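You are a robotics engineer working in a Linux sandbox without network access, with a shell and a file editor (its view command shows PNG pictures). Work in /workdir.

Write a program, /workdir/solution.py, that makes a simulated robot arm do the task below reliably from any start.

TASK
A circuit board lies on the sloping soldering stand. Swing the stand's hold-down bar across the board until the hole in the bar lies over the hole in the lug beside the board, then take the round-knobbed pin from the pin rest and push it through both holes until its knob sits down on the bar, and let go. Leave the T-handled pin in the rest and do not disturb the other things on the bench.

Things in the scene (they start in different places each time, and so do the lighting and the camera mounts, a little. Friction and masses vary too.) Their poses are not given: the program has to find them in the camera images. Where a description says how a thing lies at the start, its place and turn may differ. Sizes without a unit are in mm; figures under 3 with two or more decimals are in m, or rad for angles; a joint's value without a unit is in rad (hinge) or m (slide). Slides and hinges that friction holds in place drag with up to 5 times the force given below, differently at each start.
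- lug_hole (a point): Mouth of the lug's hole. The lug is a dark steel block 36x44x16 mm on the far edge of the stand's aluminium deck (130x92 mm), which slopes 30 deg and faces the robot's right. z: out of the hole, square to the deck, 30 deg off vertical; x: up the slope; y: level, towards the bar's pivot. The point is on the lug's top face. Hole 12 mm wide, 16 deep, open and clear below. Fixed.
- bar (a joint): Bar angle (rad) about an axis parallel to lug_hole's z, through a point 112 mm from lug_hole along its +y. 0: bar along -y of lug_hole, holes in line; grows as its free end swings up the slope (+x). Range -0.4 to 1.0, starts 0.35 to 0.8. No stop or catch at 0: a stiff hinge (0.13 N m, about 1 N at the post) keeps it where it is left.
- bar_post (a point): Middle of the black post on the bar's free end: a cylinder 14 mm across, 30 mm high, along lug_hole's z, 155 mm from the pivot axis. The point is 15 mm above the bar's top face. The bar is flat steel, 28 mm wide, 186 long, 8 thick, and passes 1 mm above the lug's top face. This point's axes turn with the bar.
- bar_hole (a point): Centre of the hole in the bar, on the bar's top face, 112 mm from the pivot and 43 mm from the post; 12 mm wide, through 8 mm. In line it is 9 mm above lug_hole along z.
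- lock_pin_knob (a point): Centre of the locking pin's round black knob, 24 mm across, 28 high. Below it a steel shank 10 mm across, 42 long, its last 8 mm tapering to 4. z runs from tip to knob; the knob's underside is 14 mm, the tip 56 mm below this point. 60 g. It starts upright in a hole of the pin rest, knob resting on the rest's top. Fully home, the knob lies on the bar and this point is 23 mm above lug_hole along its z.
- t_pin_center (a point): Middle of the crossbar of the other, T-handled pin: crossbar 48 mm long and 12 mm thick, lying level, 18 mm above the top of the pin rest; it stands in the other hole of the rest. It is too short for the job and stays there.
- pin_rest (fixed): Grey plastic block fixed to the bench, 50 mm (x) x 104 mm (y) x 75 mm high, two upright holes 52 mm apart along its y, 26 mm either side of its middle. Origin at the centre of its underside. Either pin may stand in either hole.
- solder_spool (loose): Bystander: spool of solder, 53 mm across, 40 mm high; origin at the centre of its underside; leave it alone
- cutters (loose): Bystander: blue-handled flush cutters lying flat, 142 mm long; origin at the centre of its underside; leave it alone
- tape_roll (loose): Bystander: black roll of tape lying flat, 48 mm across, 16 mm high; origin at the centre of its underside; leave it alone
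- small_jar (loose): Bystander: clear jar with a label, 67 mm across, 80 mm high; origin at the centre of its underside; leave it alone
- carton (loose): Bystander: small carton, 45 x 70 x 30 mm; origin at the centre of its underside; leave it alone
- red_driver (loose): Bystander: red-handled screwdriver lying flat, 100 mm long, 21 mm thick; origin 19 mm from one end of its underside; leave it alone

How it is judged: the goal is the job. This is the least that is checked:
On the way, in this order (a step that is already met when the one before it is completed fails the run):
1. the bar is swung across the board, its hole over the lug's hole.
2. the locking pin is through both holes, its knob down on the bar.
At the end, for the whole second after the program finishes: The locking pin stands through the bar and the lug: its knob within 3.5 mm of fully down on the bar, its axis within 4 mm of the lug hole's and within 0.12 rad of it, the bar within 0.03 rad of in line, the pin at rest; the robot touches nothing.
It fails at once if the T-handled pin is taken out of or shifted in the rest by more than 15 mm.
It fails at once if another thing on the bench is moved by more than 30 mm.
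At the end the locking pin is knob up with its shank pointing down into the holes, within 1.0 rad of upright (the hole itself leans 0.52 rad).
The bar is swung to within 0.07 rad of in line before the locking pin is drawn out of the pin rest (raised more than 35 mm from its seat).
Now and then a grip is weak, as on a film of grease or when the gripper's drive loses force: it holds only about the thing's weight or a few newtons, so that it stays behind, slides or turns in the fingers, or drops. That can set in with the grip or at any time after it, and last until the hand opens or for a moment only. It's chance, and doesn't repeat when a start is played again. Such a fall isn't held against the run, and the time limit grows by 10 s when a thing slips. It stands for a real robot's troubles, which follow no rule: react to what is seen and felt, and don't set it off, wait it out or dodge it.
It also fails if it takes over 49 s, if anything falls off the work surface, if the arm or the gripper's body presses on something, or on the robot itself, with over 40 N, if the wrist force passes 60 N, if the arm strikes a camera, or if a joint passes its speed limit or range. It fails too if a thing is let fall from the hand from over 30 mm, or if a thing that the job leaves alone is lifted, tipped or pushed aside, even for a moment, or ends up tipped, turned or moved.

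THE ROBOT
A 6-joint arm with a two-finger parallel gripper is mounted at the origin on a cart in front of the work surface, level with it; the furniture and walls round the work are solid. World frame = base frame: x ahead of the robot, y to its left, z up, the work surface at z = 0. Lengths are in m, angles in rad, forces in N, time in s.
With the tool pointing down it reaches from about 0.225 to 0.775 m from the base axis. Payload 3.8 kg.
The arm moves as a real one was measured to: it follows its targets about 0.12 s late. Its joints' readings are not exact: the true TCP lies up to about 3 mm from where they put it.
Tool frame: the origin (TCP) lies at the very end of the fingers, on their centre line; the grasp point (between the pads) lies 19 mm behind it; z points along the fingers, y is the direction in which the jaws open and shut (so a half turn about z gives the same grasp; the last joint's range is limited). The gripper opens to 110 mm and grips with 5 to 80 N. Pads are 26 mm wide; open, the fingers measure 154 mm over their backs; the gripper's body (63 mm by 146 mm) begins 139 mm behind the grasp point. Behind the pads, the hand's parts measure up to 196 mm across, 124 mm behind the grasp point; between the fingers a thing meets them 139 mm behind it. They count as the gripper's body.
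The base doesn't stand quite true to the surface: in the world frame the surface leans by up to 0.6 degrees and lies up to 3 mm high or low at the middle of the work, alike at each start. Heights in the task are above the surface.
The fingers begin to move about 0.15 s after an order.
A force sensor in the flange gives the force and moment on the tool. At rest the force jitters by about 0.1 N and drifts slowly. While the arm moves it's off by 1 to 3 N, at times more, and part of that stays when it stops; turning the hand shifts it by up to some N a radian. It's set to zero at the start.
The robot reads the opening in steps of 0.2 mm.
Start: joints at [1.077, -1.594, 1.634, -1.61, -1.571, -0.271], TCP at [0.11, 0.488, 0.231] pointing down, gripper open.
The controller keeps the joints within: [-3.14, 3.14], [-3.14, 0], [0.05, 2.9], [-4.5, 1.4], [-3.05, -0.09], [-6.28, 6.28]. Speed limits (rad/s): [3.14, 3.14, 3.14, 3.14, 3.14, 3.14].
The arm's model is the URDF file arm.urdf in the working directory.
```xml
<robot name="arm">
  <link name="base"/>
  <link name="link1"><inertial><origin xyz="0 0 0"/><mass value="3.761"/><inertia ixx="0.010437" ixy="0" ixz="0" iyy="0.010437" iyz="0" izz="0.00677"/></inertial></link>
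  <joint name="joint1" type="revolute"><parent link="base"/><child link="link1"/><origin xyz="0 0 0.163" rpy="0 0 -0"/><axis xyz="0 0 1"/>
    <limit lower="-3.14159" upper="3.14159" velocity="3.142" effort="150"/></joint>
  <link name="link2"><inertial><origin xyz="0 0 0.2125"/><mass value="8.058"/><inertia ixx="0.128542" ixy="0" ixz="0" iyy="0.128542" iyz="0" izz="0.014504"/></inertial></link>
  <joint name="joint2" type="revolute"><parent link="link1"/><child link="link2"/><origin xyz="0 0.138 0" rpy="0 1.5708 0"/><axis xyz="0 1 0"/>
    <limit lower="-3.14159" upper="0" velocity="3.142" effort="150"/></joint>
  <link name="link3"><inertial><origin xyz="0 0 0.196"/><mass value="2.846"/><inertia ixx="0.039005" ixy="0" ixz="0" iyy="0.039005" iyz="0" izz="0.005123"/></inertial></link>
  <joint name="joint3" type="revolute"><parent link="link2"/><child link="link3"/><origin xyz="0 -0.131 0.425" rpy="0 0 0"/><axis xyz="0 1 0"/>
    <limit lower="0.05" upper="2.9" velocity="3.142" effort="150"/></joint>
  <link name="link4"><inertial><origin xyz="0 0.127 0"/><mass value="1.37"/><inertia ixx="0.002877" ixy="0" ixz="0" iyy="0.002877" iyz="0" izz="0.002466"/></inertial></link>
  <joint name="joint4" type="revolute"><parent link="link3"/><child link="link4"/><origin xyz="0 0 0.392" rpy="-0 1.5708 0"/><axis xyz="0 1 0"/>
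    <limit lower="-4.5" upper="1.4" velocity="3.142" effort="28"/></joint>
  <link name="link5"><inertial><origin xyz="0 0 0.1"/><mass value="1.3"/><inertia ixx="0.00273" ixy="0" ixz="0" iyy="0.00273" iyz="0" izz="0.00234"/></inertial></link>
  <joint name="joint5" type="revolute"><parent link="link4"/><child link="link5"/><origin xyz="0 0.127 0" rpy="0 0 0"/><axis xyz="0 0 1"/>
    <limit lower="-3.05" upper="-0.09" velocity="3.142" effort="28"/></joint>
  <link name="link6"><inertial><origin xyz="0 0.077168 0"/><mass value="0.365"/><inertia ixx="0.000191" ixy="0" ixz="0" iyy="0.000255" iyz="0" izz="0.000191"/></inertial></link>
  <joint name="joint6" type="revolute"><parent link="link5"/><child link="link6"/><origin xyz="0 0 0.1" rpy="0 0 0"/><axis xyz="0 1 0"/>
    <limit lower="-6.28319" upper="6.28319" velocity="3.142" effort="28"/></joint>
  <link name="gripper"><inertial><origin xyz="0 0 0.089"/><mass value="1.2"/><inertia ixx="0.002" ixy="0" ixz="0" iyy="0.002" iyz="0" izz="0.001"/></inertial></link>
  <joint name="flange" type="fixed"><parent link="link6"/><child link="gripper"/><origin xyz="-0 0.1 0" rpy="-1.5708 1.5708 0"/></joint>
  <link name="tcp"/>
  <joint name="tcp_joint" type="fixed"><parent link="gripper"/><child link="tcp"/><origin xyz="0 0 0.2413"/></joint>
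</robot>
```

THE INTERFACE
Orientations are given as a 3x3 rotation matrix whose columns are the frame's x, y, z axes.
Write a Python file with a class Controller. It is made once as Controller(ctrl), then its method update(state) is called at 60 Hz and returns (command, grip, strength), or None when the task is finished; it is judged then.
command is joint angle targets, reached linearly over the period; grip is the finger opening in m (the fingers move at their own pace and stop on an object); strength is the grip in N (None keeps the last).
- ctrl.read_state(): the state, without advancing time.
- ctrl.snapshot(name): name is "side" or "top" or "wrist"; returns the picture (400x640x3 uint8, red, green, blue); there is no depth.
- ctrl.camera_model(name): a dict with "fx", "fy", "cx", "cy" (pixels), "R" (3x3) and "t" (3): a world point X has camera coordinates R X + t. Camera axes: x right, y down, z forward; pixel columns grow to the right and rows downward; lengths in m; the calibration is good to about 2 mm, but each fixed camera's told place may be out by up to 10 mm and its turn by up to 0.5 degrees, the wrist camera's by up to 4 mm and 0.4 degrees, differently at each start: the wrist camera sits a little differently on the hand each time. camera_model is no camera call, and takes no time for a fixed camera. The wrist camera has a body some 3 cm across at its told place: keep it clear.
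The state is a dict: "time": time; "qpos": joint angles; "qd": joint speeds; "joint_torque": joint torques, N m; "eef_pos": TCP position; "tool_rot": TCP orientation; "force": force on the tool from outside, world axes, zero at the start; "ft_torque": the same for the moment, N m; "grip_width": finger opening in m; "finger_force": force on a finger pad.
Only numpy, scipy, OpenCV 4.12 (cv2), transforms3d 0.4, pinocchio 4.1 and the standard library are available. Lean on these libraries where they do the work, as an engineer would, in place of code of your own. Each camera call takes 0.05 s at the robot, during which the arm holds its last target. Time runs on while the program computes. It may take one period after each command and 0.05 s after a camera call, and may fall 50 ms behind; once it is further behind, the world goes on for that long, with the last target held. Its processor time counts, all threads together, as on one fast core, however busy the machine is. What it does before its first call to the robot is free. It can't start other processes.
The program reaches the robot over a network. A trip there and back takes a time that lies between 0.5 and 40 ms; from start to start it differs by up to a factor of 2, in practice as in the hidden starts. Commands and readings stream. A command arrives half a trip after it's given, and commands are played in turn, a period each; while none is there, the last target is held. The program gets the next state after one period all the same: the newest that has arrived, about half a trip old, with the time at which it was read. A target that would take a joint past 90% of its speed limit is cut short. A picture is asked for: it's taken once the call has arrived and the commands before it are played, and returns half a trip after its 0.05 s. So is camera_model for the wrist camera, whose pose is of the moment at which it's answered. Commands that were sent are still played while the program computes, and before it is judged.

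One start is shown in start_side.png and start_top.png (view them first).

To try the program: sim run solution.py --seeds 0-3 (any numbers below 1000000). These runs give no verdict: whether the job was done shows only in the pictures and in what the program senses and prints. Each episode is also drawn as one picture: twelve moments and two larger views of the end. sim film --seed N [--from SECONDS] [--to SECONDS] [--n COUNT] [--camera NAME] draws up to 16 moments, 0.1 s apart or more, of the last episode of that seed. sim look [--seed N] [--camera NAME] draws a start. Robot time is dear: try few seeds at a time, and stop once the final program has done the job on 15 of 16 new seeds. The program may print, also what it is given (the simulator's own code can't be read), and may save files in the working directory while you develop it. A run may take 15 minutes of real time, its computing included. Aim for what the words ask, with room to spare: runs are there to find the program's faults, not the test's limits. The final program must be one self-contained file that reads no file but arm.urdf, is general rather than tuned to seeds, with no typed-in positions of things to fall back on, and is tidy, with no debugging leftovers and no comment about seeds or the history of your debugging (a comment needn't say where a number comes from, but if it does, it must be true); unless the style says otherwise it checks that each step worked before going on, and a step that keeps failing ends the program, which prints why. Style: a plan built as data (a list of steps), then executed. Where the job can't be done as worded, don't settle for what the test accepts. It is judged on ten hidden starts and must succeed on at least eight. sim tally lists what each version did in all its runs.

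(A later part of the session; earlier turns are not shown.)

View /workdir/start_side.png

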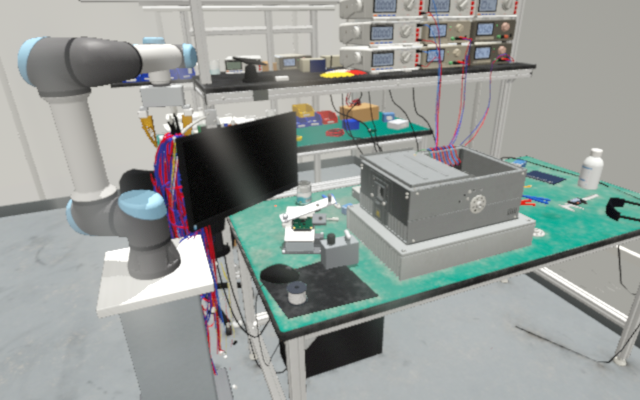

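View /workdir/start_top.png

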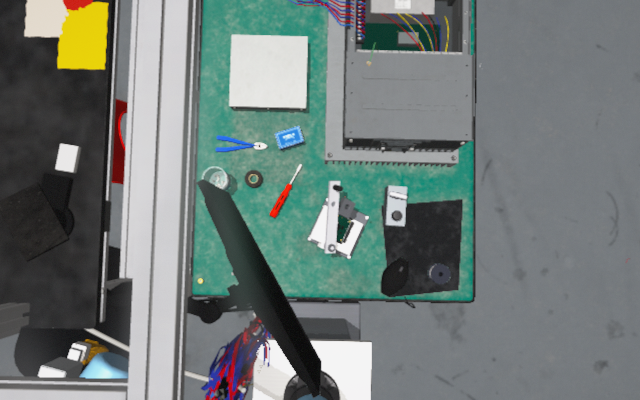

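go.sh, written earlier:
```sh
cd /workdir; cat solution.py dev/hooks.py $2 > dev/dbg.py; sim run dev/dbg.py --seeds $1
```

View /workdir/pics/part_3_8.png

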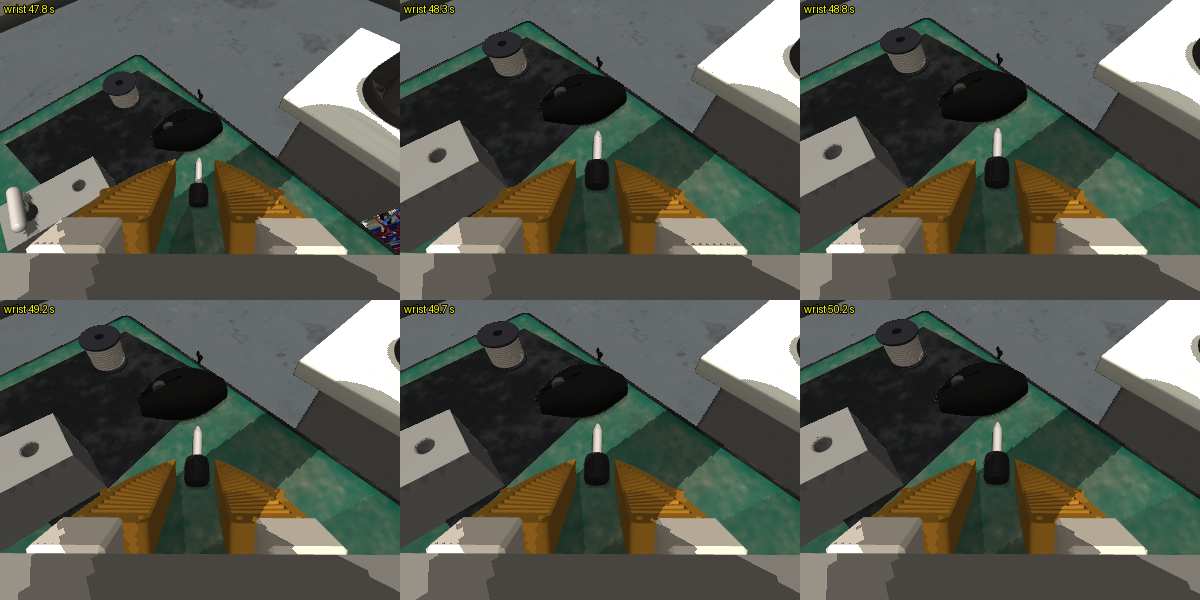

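```bash
cd /workdir && sed -n 900,922p solution.py; cat dev/go.sh dev/hooks.py dev/drop2.py dev/tw.py; ls -lt dev/data | head -5; sim tally
```

```bash
cd /workdir && python3 dev/tw.py - 40 47.2 4 | tail -120
```

```text

    def check_draw(self):
        self.check_grip()
        slide = self.measure_held(self.robot.wrist_view())
        require(abs(slide) < 0.005, f"the pin slid {abs(slide) / MM:.0f} mm in the fingers")

    def put_pin_back(self):
        """Lower the pin back the way it came, if it is still in the fingers, and open them."""
        raised = self.robot.target[2, 3] - self.pick[2, 3]
        if self.holding() and raised > SHANK_LENGTH:
            raised = SHANK_LENGTH + 0.005
            yield from self.robot.move(up(raised) @ self.pick)
        if self.holding():
            yield from self.robot.push(DOWN, raised - 0.002, 0.025, 6, self.robot.force)
        yield from self.robot.set_fingers(KNOB_OPENING)
        yield from self.robot.move(up(LOOK_HEIGHT) @ self.pick)

    def lift_pin(self):
        yield from self.robot.move(up(SHANK_LENGTH + CARRY_GAP) @ self.pick, speed=0.12)

    # Putting it in the stand

    def at_stand(self, tip_gap, aside=0.0):
cd /workdir; cat solution.py dev/hooks.py $2 > dev/dbg.py; sim run dev/dbg.py --seeds $1


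# ---- development hooks
import pickle as _pk, time as _tm
_LOG = dict(ticks=[], fits=[], views=[])
_fit, _search, _init = View.fit, View.search, View.__init__
def _vinit(self, image, lens, camera, hulls=()):
    _init(self, image, lens, camera, hulls)
    self.n = len(_LOG['views']); r = _LOG.get('robot')
    _LOG['views'].append(dict(image=image, lens=lens, camera=camera, hulls=hulls, t=r.state['time'] if r else 0, pose=r.pose if r else None, width=r.width if r else None))
def _vfit(self, model, guess, spread, **k):
    t = _tm.process_time(); p, s = _fit(self, model, guess, spread, **k)
    print(f"   t={_LOG['views'][self.n]['t']:.1f} view {self.n} fit {model.__name__} share {s:.2f} cpu {_tm.process_time()-t:.2f}", np.round(p*1000, 1).tolist())
    _LOG['fits'].append((self.n, self.expected_edges(model(p))[2])); return p, s
def _vsearch(self, model, *a, **k):
    t = _tm.process_time(); p, s = _search(self, model, *a, **k)
    if self.n > 1: print(f"   view {self.n} search {model.__name__} {s:.2f} cpu {_tm.process_time()-t:.2f}", np.round(p, 3).tolist())
    return p, s
View.__init__, View.fit, View.search = _vinit, _vfit, _vsearch
_C = Controller
class Controller(_C):
    def __init__(self, ctrl):
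        super().__init__(ctrl); _LOG['robot'] = self.robot
    def update(self, state):
        try:
            out = super().update(state)
        except Exception:
            import traceback; print(traceback.format_exc()); out = None
        _LOG['ticks'].append((state, self.robot.q.copy(), self.robot.opening))
        if out is None or (state['time'] > 47 and not _LOG.get('saved')):
            _LOG['saved'] = 1
            d = {k: v for k, v in _LOG.items() if k != 'robot'}; d['job'] = {k: v for k, v in vars(self.job).items() if k not in ('robot','kinematics','first_view')}; d['mount'] = self.robot.mount
            name = 'dev/data/run_%d.pkl' % (_tm.time() * 1000 % 1e9); _pk.dump(d, open(name, 'wb')); print('   log', name)
        return out

_mh = Job.measure_held
def _mh2(self, view, turns=None):
    b = self.held; r = _mh(self, view, turns); D = inv(b) @ self.held
    print('      held moved', np.round(D[:3, 3] * 1000, 1).tolist(), 'turn %.3f' % pin.log3(D[:3, :3])[1], 'roll', self.roll and round(self.roll, 2), 'tilt %.2f' % np.arccos(-self.held[2, 2])); return r
Job.measure_held = _mh2
def _wrap(step):
    a = step.action
    def f(job):
        print(f"{job.robot.state['time']:5.1f} > {step.name}"); return a(job)
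    step.action = f
for _s in PLAN: _wrap(_s)
_st = [s for s in PLAN if s.name == 'carry the pin'][0]; _a = _st.action
def _topple(job, done=[]):
    if done:
        yield from _a(job); return
    done.append(1); r = job.robot
    T = frame((SPOT[0], SPOT[1], 0.004 + SHANK_LENGTH + 0.008), LEAN) @ inv(job.held)
    yield from r.go(up(0.09) @ T, job.things()); yield from r.move(T); yield from r.settle()
    yield from r.set_fingers(0.07); yield from r.move(up(0.08) @ T)
    raise PinLost('injected topple')
_st.action = _topple
import sys,pickle,numpy as np,glob,os;os.chdir('/workdir');sys.path.insert(0,'/workdir')
from solution import *
np.set_printoptions(precision=1,suppress=True,linewidth=170,floatmode='fixed')
f=sys.argv[1] if sys.argv[1]!='-' else sorted(glob.glob('/workdir/dev/data/run_*.pkl'))[-1]
d=pickle.load(open(f,'rb'));K=Kinematics();a,b,n=float(sys.argv[2]),float(sys.argv[3]),int(sys.argv[4])
for st,q,o in d['ticks'][::n]:
    if a<=st['time']<=b:print(f"{st['time']:.2f}",st['eef_pos']*1000,'cmd',K.pose(q)[:3,3]*1000,'F',st['force'],f"xz {st['tool_rot'][2,0]:.2f} w {st['grip_width']*1000:.1f} ff {st['finger_force']:.1f}")
total 180376
-rw-r--r-- 1 agent agent 17151334 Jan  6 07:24 run_220276972.pkl
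-rw-r--r-- 1 agent agent 12369189 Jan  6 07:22 run_220157359.pkl
-rw-r--r-- 1 agent agent 16699605 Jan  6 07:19 run_219954042.pkl
-rw-r--r-- 1 agent agent 14121920 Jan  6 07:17 run_219876562.pkl
version 1, dev/probe0.py: 3 runs, on seeds 0-2; peak wrist force 0 N, highest fall 0 mm, largest shift of a thing to be left alone 0 mm
version 2, dev/probe1.py: 1 runs, on seeds 2; peak wrist force 2 N, highest fall 0 mm, largest shift of a thing to be left alone 0 mm
version 3, dev/dbg.py: 1 runs, on seeds 2; peak wrist force 4 N, highest fall 0 mm, largest shift of a thing to be left alone 0 mm
version 4, dev/dbg.py: 1 runs, on seeds 2; peak wrist force 14 N, highest fall 0 mm, largest shift of a thing to be left alone 0 mm
version 5, dev/dbg.py: 4 runs, on seeds 0-1,4-5; peak wrist force 16 N, highest fall 0 mm, largest shift of a thing to be left alone 0 mm
version 6, dev/dbg.py: 3 runs, on seeds 0,21,34; peak wrist force 0 N, highest fall 0 mm, largest shift of a thing to be left alone 0 mm
version 7, dev/dbg.py: 1 runs, on seeds 5; peak wrist force 0 N, highest fall 0 mm, largest shift of a thing to be left alone 0 mm
version 8, dev/dbg.py: 3 runs, on seeds 0,21,34; peak wrist force 12 N, highest fall 0 mm, largest shift of a thing to be left alone 0 mm
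version 9, dev/dbg.py: 1 runs, on seeds 5; peak wrist force 3 N, highest fall 83 mm, largest shift of a thing to be left alone 0 mm
version 10, dev/dbg.py: 1 runs, on seeds 8; peak wrist force 4 N, highest fall 84 mm, largest shift of a thing to be left alone 0 mm
version 11, dev/dbg.py: 1 runs, on seeds 8; peak wrist force 16 N, highest fall 26 mm, largest shift of a thing to be left alone 0 mm
The program as it stands hasn't run.
```

```text
40.04 [ 472.9 -131.3  145.7] cmd [ 442.5 -132.4  144.0] F [11.7  5.4 -2.2] xz -0.00 w 20.7 ff 20.0
40.11 [ 457.2 -132.2  145.1] cmd [ 428.6 -132.3  142.5] F [10.9  6.1 -1.2] xz -0.00 w 20.7 ff 20.0
40.17 [ 442.4 -132.4  144.0] cmd [ 416.3 -131.8  140.8] F [10.4  6.5  0.1] xz -0.00 w 20.7 ff 20.0
40.24 [ 428.7 -132.3  142.5] cmd [ 405.9 -131.1  139.0] F [11.2  5.7 -0.5] xz -0.00 w 20.7 ff 20.0
40.31 [ 416.7 -131.8  140.9] cmd [ 397.9 -130.4  137.4] F [ 9.9  8.0 -0.9] xz -0.00 w 20.7 ff 20.0
40.38 [ 406.5 -131.1  139.1] cmd [ 392.5 -129.9  136.3] F [ 8.2  7.9 -2.7] xz -0.00 w 20.7 ff 20.0
40.44 [ 398.8 -130.5  137.6] cmd [ 390.0 -129.6  135.7] F [ 9.6  8.0 -2.3] xz -0.00 w 20.7 ff 20.0
40.51 [ 393.6 -130.0  136.5] cmd [ 389.9 -129.6  135.7] F [ 9.0  7.6 -0.6] xz -0.00 w 20.7 ff 20.0
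40.58 [ 391.2 -129.8  136.1] cmd [ 389.9 -129.6  135.7] F [ 9.5  7.8 -1.2] xz -0.00 w 20.7 ff 20.0
40.64 [ 390.3 -129.6  135.8] cmd [ 389.9 -129.6  135.7] F [10.0  8.0 -0.8] xz -0.00 w 20.7 ff 20.0
40.71 [ 390.1 -129.6  135.7] cmd [ 389.9 -129.6  135.7] F [10.0  8.3 -1.2] xz 0.00 w 20.7 ff 20.0
40.77 [ 389.9 -129.6  135.7] cmd [ 389.9 -129.6  135.7] F [10.2  7.8 -0.8] xz 0.00 w 20.7 ff 20.0
40.84 [ 389.9 -129.6  135.7] cmd [ 389.9 -129.6  134.9] F [10.0  8.0 -0.8] xz 0.00 w 20.7 ff 20.0
40.91 [ 389.9 -129.6  135.5] cmd [ 389.9 -129.6  131.7] F [10.2  8.3 -0.7] xz -0.00 w 20.7 ff 20.0
40.98 [ 390.0 -129.7  133.9] cmd [ 389.9 -129.6  126.2] F [10.2  8.4 -0.2] xz 0.00 w 20.7 ff 20.0
41.04 [ 390.0 -129.7  130.5] cmd [ 389.9 -129.6  118.9] F [ 9.7  8.5 -0.0] xz 0.00 w 20.7 ff 20.0
41.11 [ 390.1 -129.7  125.0] cmd [ 389.9 -129.6  110.1] F [9.2 7.4 0.2] xz 0.00 w 20.7 ff 20.0
41.17 [ 390.1 -129.7  117.8] cmd [ 389.9 -129.6  100.1] F [ 9.7  8.3 -0.8] xz 0.00 w 20.7 ff 20.0
41.24 [ 390.1 -129.7  109.1] cmd [ 389.9 -129.6   89.3] F [ 9.9  8.5 -0.8] xz 0.00 w 20.7 ff 20.0
41.31 [ 390.1 -129.7   99.2] cmd [ 389.9 -129.6   78.0] F [ 9.6  8.6 -1.6] xz 0.00 w 20.7 ff 20.0
41.38 [ 390.1 -129.7   88.5] cmd [ 389.9 -129.6   66.5] F [ 8.5  8.8 -0.4] xz 0.00 w 20.7 ff 20.0
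41.44 [ 390.1 -129.7   77.4] cmd [ 389.9 -129.6   55.3] F [ 9.9  9.1 -0.2] xz -0.00 w 20.7 ff 20.0
41.51 [ 390.0 -129.7   66.0] cmd [ 389.9 -129.6   44.7] F [10.2  7.8 -1.2] xz -0.00 w 20.7 ff 20.0
41.58 [ 390.0 -129.7   55.0] cmd [ 389.9 -129.6   34.9] F [10.3  7.7 -0.0] xz -0.00 w 20.7 ff 20.0
41.64 [ 389.9 -129.6   44.5] cmd [ 389.9 -129.6   26.5] F [ 9.5  8.2 -0.2] xz -0.00 w 20.7 ff 20.0
41.71 [ 389.9 -129.6   35.0] cmd [ 389.9 -129.6   19.6] F [10.6  8.4 -0.6] xz -0.00 w 20.7 ff 20.0
41.77 [ 389.8 -129.5   26.7] cmd [ 389.9 -129.6   14.7] F [ 9.2  9.4 -1.3] xz -0.00 w 20.7 ff 20.0
41.84 [ 389.8 -129.5   20.1] cmd [ 389.9 -129.6   12.0] F [10.6  7.7 -0.9] xz -0.00 w 20.7 ff 20.0
41.91 [ 389.7 -129.5   15.4] cmd [ 389.9 -129.6   11.7] F [10.0  6.9 -1.6] xz -0.00 w 20.7 ff 20.0
41.98 [ 389.7 -129.5   13.0] cmd [ 389.9 -129.6   11.7] F [10.1  8.1 -1.0] xz -0.00 w 20.7 ff 20.0
42.04 [ 389.8 -129.5   12.0] cmd [ 389.9 -129.6   11.7] F [10.3  8.5 -1.0] xz -0.00 w 20.7 ff 20.0
42.11 [ 389.8 -129.5   11.8] cmd [ 389.9 -129.6   11.7] F [ 9.9  8.0 -0.9] xz -0.00 w 20.7 ff 20.0
42.17 [ 389.9 -129.6   11.7] cmd [ 389.9 -129.6   11.7] F [ 9.9  8.1 -0.5] xz -0.00 w 20.7 ff 20.0
42.24 [ 389.9 -129.5   11.6] cmd [ 389.9 -129.6   11.0] F [ 9.8  8.1 -0.3] xz 0.00 w 20.7 ff 20.0
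42.31 [ 389.9 -129.5   11.4] cmd [ 389.9 -129.6   10.3] F [ 9.8  8.5 -0.4] xz -0.00 w 20.7 ff 20.0
42.38 [ 389.9 -129.6   10.9] cmd [ 389.9 -129.6    9.7] F [ 9.6  7.9 -0.5] xz 0.00 w 20.7 ff 20.0
42.44 [ 389.9 -129.5   10.3] cmd [ 389.9 -129.6    9.0] F [10.0  8.1 -0.4] xz 0.00 w 20.7 ff 20.0
42.51 [ 389.9 -129.5    9.6] cmd [ 389.9 -129.6    8.3] F [ 9.9  7.4 -0.8] xz -0.00 w 20.7 ff 20.0
42.58 [ 389.9 -129.5    8.9] cmd [ 389.9 -129.6    7.7] F [10.0  7.8 -0.5] xz 0.00 w 20.7 ff 20.0
42.64 [ 389.9 -129.5    8.2] cmd [ 389.9 -129.6    7.0] F [10.1  8.0 -0.8] xz 0.00 w 20.7 ff 20.0
42.71 [ 389.9 -129.6    7.6] cmd [ 389.9 -129.6    6.3] F [10.3  7.8  0.0] xz -0.00 w 20.7 ff 20.0
42.77 [ 389.9 -129.5    6.9] cmd [ 389.9 -129.6    5.7] F [10.0  8.2 -0.2] xz 0.00 w 20.7 ff 20.0
42.84 [ 389.9 -129.6    6.3] cmd [ 389.9 -129.6    5.0] F [ 9.5  8.1 -0.5] xz -0.00 w 20.7 ff 20.0
42.91 [ 389.9 -129.5    5.6] cmd [ 389.9 -129.6    4.3] F [10.2  8.1 -0.4] xz 0.00 w 20.7 ff 20.0
42.98 [ 389.9 -129.6    5.0] cmd [ 389.9 -129.6    3.7] F [10.2  8.2 -0.9] xz -0.00 w 20.7 ff 20.0
43.04 [ 389.9 -129.6    4.3] cmd [ 389.9 -129.6    3.0] F [10.2  8.4 -0.7] xz 0.00 w 20.7 ff 20.0
43.11 [ 389.9 -129.6    3.6] cmd [ 389.9 -129.6    2.3] F [10.1  7.6 -0.6] xz 0.00 w 20.7 ff 20.0
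43.17 [ 389.8 -129.5    2.9] cmd [ 389.9 -129.6    1.7] F [ 9.7  8.2 -0.3] xz -0.00 w 20.7 ff 20.0
43.24 [ 389.9 -129.6    2.3] cmd [ 389.9 -129.6    1.0] F [9.4 9.0 3.3] xz 0.00 w 20.7 ff 20.0
43.31 [ 390.2 -129.7    1.9] cmd [ 389.9 -129.6    1.0] F [ 7.9  9.5 12.5] xz 0.00 w 20.7 ff 20.5
43.38 [ 390.3 -129.9    1.8] cmd [ 389.9 -129.6    1.0] F [ 6.6 10.4 16.5] xz 0.00 w 20.7 ff 20.8
43.44 [ 390.4 -129.9    1.7] cmd [ 389.9 -129.6    1.0] F [9.9 7.9 1.9] xz 0.00 w 25.5 ff 1.2
43.51 [ 390.1 -129.7    1.3] cmd [ 389.9 -129.6    1.0] F [9.3 8.6 4.2] xz 0.00 w 36.3 ff 2.1
43.58 [ 390.1 -129.7    1.3] cmd [ 389.9 -129.6    1.0] F [9.2 8.4 4.5] xz 0.00 w 39.2 ff 2.3
43.64 [ 390.1 -129.7    1.2] cmd [ 389.9 -129.6    2.2] F [9.4 8.4 4.6] xz 0.00 w 39.8 ff 2.3
43.71 [ 390.0 -129.7    1.6] cmd [ 389.9 -129.6    7.0] F [9.6 8.7 2.4] xz 0.00 w 39.8 ff 1.4
43.77 [ 389.8 -129.5    3.6] cmd [ 389.9 -129.6   15.0] F [ 9.9  9.1 -1.5] xz -0.00 w 40.0 ff 0.0
43.84 [ 389.7 -129.4    8.6] cmd [ 389.9 -129.6   25.6] F [ 8.8  9.4 -1.4] xz -0.00 w 40.0 ff 0.0
43.91 [ 389.7 -129.5   16.5] cmd [ 389.9 -129.6   38.1] F [ 9.4  8.8 -0.8] xz -0.00 w 40.0 ff 0.0
43.98 [ 389.8 -129.5   26.9] cmd [ 389.9 -129.6   52.0] F [ 8.8  9.5 -2.1] xz -0.00 w 40.0 ff 0.0
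44.04 [ 389.9 -129.6   39.2] cmd [ 389.9 -129.6   66.5] F [10.2  9.7 -0.5] xz -0.00 w 40.0 ff 0.0
44.11 [ 390.1 -129.7   52.8] cmd [ 389.9 -129.6   81.1] F [9.7 9.1 0.3] xz -0.00 w 40.0 ff 0.0
44.17 [ 390.1 -129.8   67.1] cmd [ 389.9 -129.6   95.2] F [9.7 9.4 0.9] xz -0.00 w 40.0 ff 0.0
44.24 [ 390.2 -129.8   81.5] cmd [ 389.9 -129.6  108.1] F [ 9.8  8.3 -1.5] xz -0.00 w 40.0 ff 0.0
44.31 [ 390.3 -129.9   95.3] cmd [ 389.9 -129.6  119.2] F [10.4  8.1 -0.4] xz 0.00 w 40.0 ff 0.0
44.38 [ 390.2 -129.8  107.8] cmd [ 389.9 -129.6  128.0] F [10.1  9.8 -0.3] xz 0.00 w 40.0 ff 0.0
44.44 [ 390.2 -129.8  118.6] cmd [ 389.9 -129.6  133.6] F [9.3 7.7 0.5] xz 0.00 w 40.0 ff 0.0
44.51 [ 390.2 -129.8  127.0] cmd [ 389.9 -129.6  135.7] F [ 9.4  7.7 -0.0] xz 0.00 w 40.0 ff 0.0
44.58 [ 390.2 -129.8  132.3] cmd [ 390.1 -129.6  135.9] F [10.5  8.5  0.3] xz 0.00 w 40.0 ff 0.0
44.64 [ 390.2 -129.7  134.7] cmd [ 390.7 -129.6  136.6] F [10.5  8.7  0.2] xz 0.00 w 40.0 ff 0.0
44.71 [ 390.4 -129.6  135.7] cmd [ 391.5 -129.7  137.6] F [10.3  8.3  0.0] xz 0.00 w 40.0 ff 0.0
44.77 [ 390.9 -129.7  136.7] cmd [ 392.7 -129.7  138.9] F [10.3  7.7  0.7] xz 0.00 w 40.0 ff 0.0
44.84 [ 391.7 -129.7  137.7] cmd [ 394.0 -129.8  140.4] F [ 9.0  8.4 -0.7] xz -0.00 w 40.0 ff 0.0
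44.91 [ 392.8 -129.7  139.0] cmd [ 395.4 -129.8  142.1] F [ 9.7  8.1 -0.1] xz -0.00 w 40.0 ff 0.0
44.98 [ 394.1 -129.8  140.5] cmd [ 396.9 -129.9  143.8] F [ 9.7  6.3 -0.8] xz -0.00 w 40.0 ff 0.0
45.04 [ 395.5 -129.9  142.2] cmd [ 398.4 -129.9  145.6] F [9.1 6.7 0.4] xz -0.00 w 40.0 ff 0.0
45.11 [ 397.0 -129.9  143.9] cmd [ 399.9 -130.0  147.4] F [ 9.8  5.5 -1.0] xz 0.00 w 40.0 ff 0.0
45.17 [ 398.5 -129.9  145.7] cmd [ 401.3 -130.0  149.0] F [10.9  6.0  0.5] xz -0.00 w 40.0 ff 0.0
45.24 [ 400.0 -130.0  147.4] cmd [ 402.6 -130.0  150.5] F [10.2  3.9  0.3] xz 0.00 w 40.0 ff 0.0
45.31 [ 401.3 -130.0  149.0] cmd [ 403.6 -130.0  151.7] F [10.0  4.1 -0.5] xz 0.00 w 40.0 ff 0.0
45.38 [ 402.6 -130.0  150.4] cmd [ 404.4 -130.0  152.6] F [ 9.8  4.3 -0.7] xz 0.00 w 40.0 ff 0.0
45.44 [ 403.6 -130.0  151.6] cmd [ 404.9 -130.0  153.2] F [ 9.8  4.4 -0.1] xz 0.00 w 40.0 ff 0.0
45.51 [ 404.3 -130.0  152.5] cmd [ 405.0 -130.0  153.3] F [9.8 2.9 0.2] xz 0.00 w 40.0 ff 0.0
45.58 [ 404.8 -130.0  153.0] cmd [ 405.0 -130.0  153.3] F [10.5  3.4 -0.3] xz 0.00 w 40.0 ff 0.0
45.64 [ 405.0 -130.0  153.2] cmd [ 405.0 -130.0  153.3] F [ 9.8  3.5 -0.2] xz 0.00 w 40.0 ff 0.0
45.71 [ 405.0 -130.0  153.2] cmd [ 405.0 -130.0  153.3] F [ 9.8  3.2 -0.5] xz 0.00 w 40.0 ff 0.0
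45.77 [ 405.0 -130.0  153.3] cmd [ 405.0 -130.0  153.3] F [ 9.9  3.3 -0.2] xz 0.00 w 40.0 ff 0.0
45.84 [ 405.0 -130.0  153.3] cmd [ 405.0 -130.0  153.3] F [ 9.6  3.0 -0.3] xz 0.00 w 40.0 ff 0.0
46.16 [ 405.0 -130.0  153.3] cmd [ 403.6 -129.5  151.9] F [ 9.7  2.7 -0.2] xz -0.00 w 40.0 ff 0.0
46.23 [ 404.4 -129.9  152.8] cmd [ 399.7 -128.3  148.3] F [10.4  2.4  0.2] xz -0.01 w 40.0 ff 0.0
46.29 [ 402.2 -129.3  150.9] cmd [ 394.3 -126.9  143.8] F [9.8 1.2 0.3] xz -0.03 w 40.0 ff 0.0
46.36 [ 398.3 -128.2  147.5] cmd [ 388.3 -126.0  139.3] F [10.1  2.4  1.3] xz -0.07 w 40.0 ff 0.0
46.42 [ 393.1 -127.0  143.2] cmd [ 383.0 -125.8  136.1] F [11.1  2.9 -0.3] xz -0.13 w 40.0 ff 0.0
46.49 [ 387.5 -126.2  139.1] cmd [ 379.3 -126.4  134.5] F [11.0  4.4 -1.3] xz -0.20 w 40.0 ff 0.0
46.56 [ 382.5 -126.0  136.0] cmd [ 378.2 -127.6  134.7] F [9.9 5.6 0.4] xz -0.28 w 40.0 ff 0.0
46.62 [ 379.2 -126.6  134.6] cmd [ 379.5 -128.8  136.2] F [10.0  6.1 -1.8] xz -0.37 w 40.0 ff 0.0
46.69 [ 378.2 -127.7  134.7] cmd [ 382.8 -129.8  138.5] F [12.5  8.3 -3.3] xz -0.45 w 40.0 ff 0.0
46.76 [ 379.5 -128.8  136.1] cmd [ 386.7 -130.3  140.8] F [12.0  8.7 -2.9] xz -0.52 w 40.0 ff 0.0
46.83 [ 382.6 -129.6  138.2] cmd [ 389.7 -130.4  142.4] F [10.3  9.5 -3.6] xz -0.58 w 40.0 ff 0.0
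46.89 [ 386.1 -129.9  140.2] cmd [ 390.5 -130.4  142.9] F [10.5 11.2 -4.7] xz -0.62 w 40.0 ff 0.0
46.96 [ 388.7 -129.9  141.5] cmd [ 390.5 -130.4  142.9] F [10.7 10.1 -5.1] xz -0.64 w 40.0 ff 0.0
```

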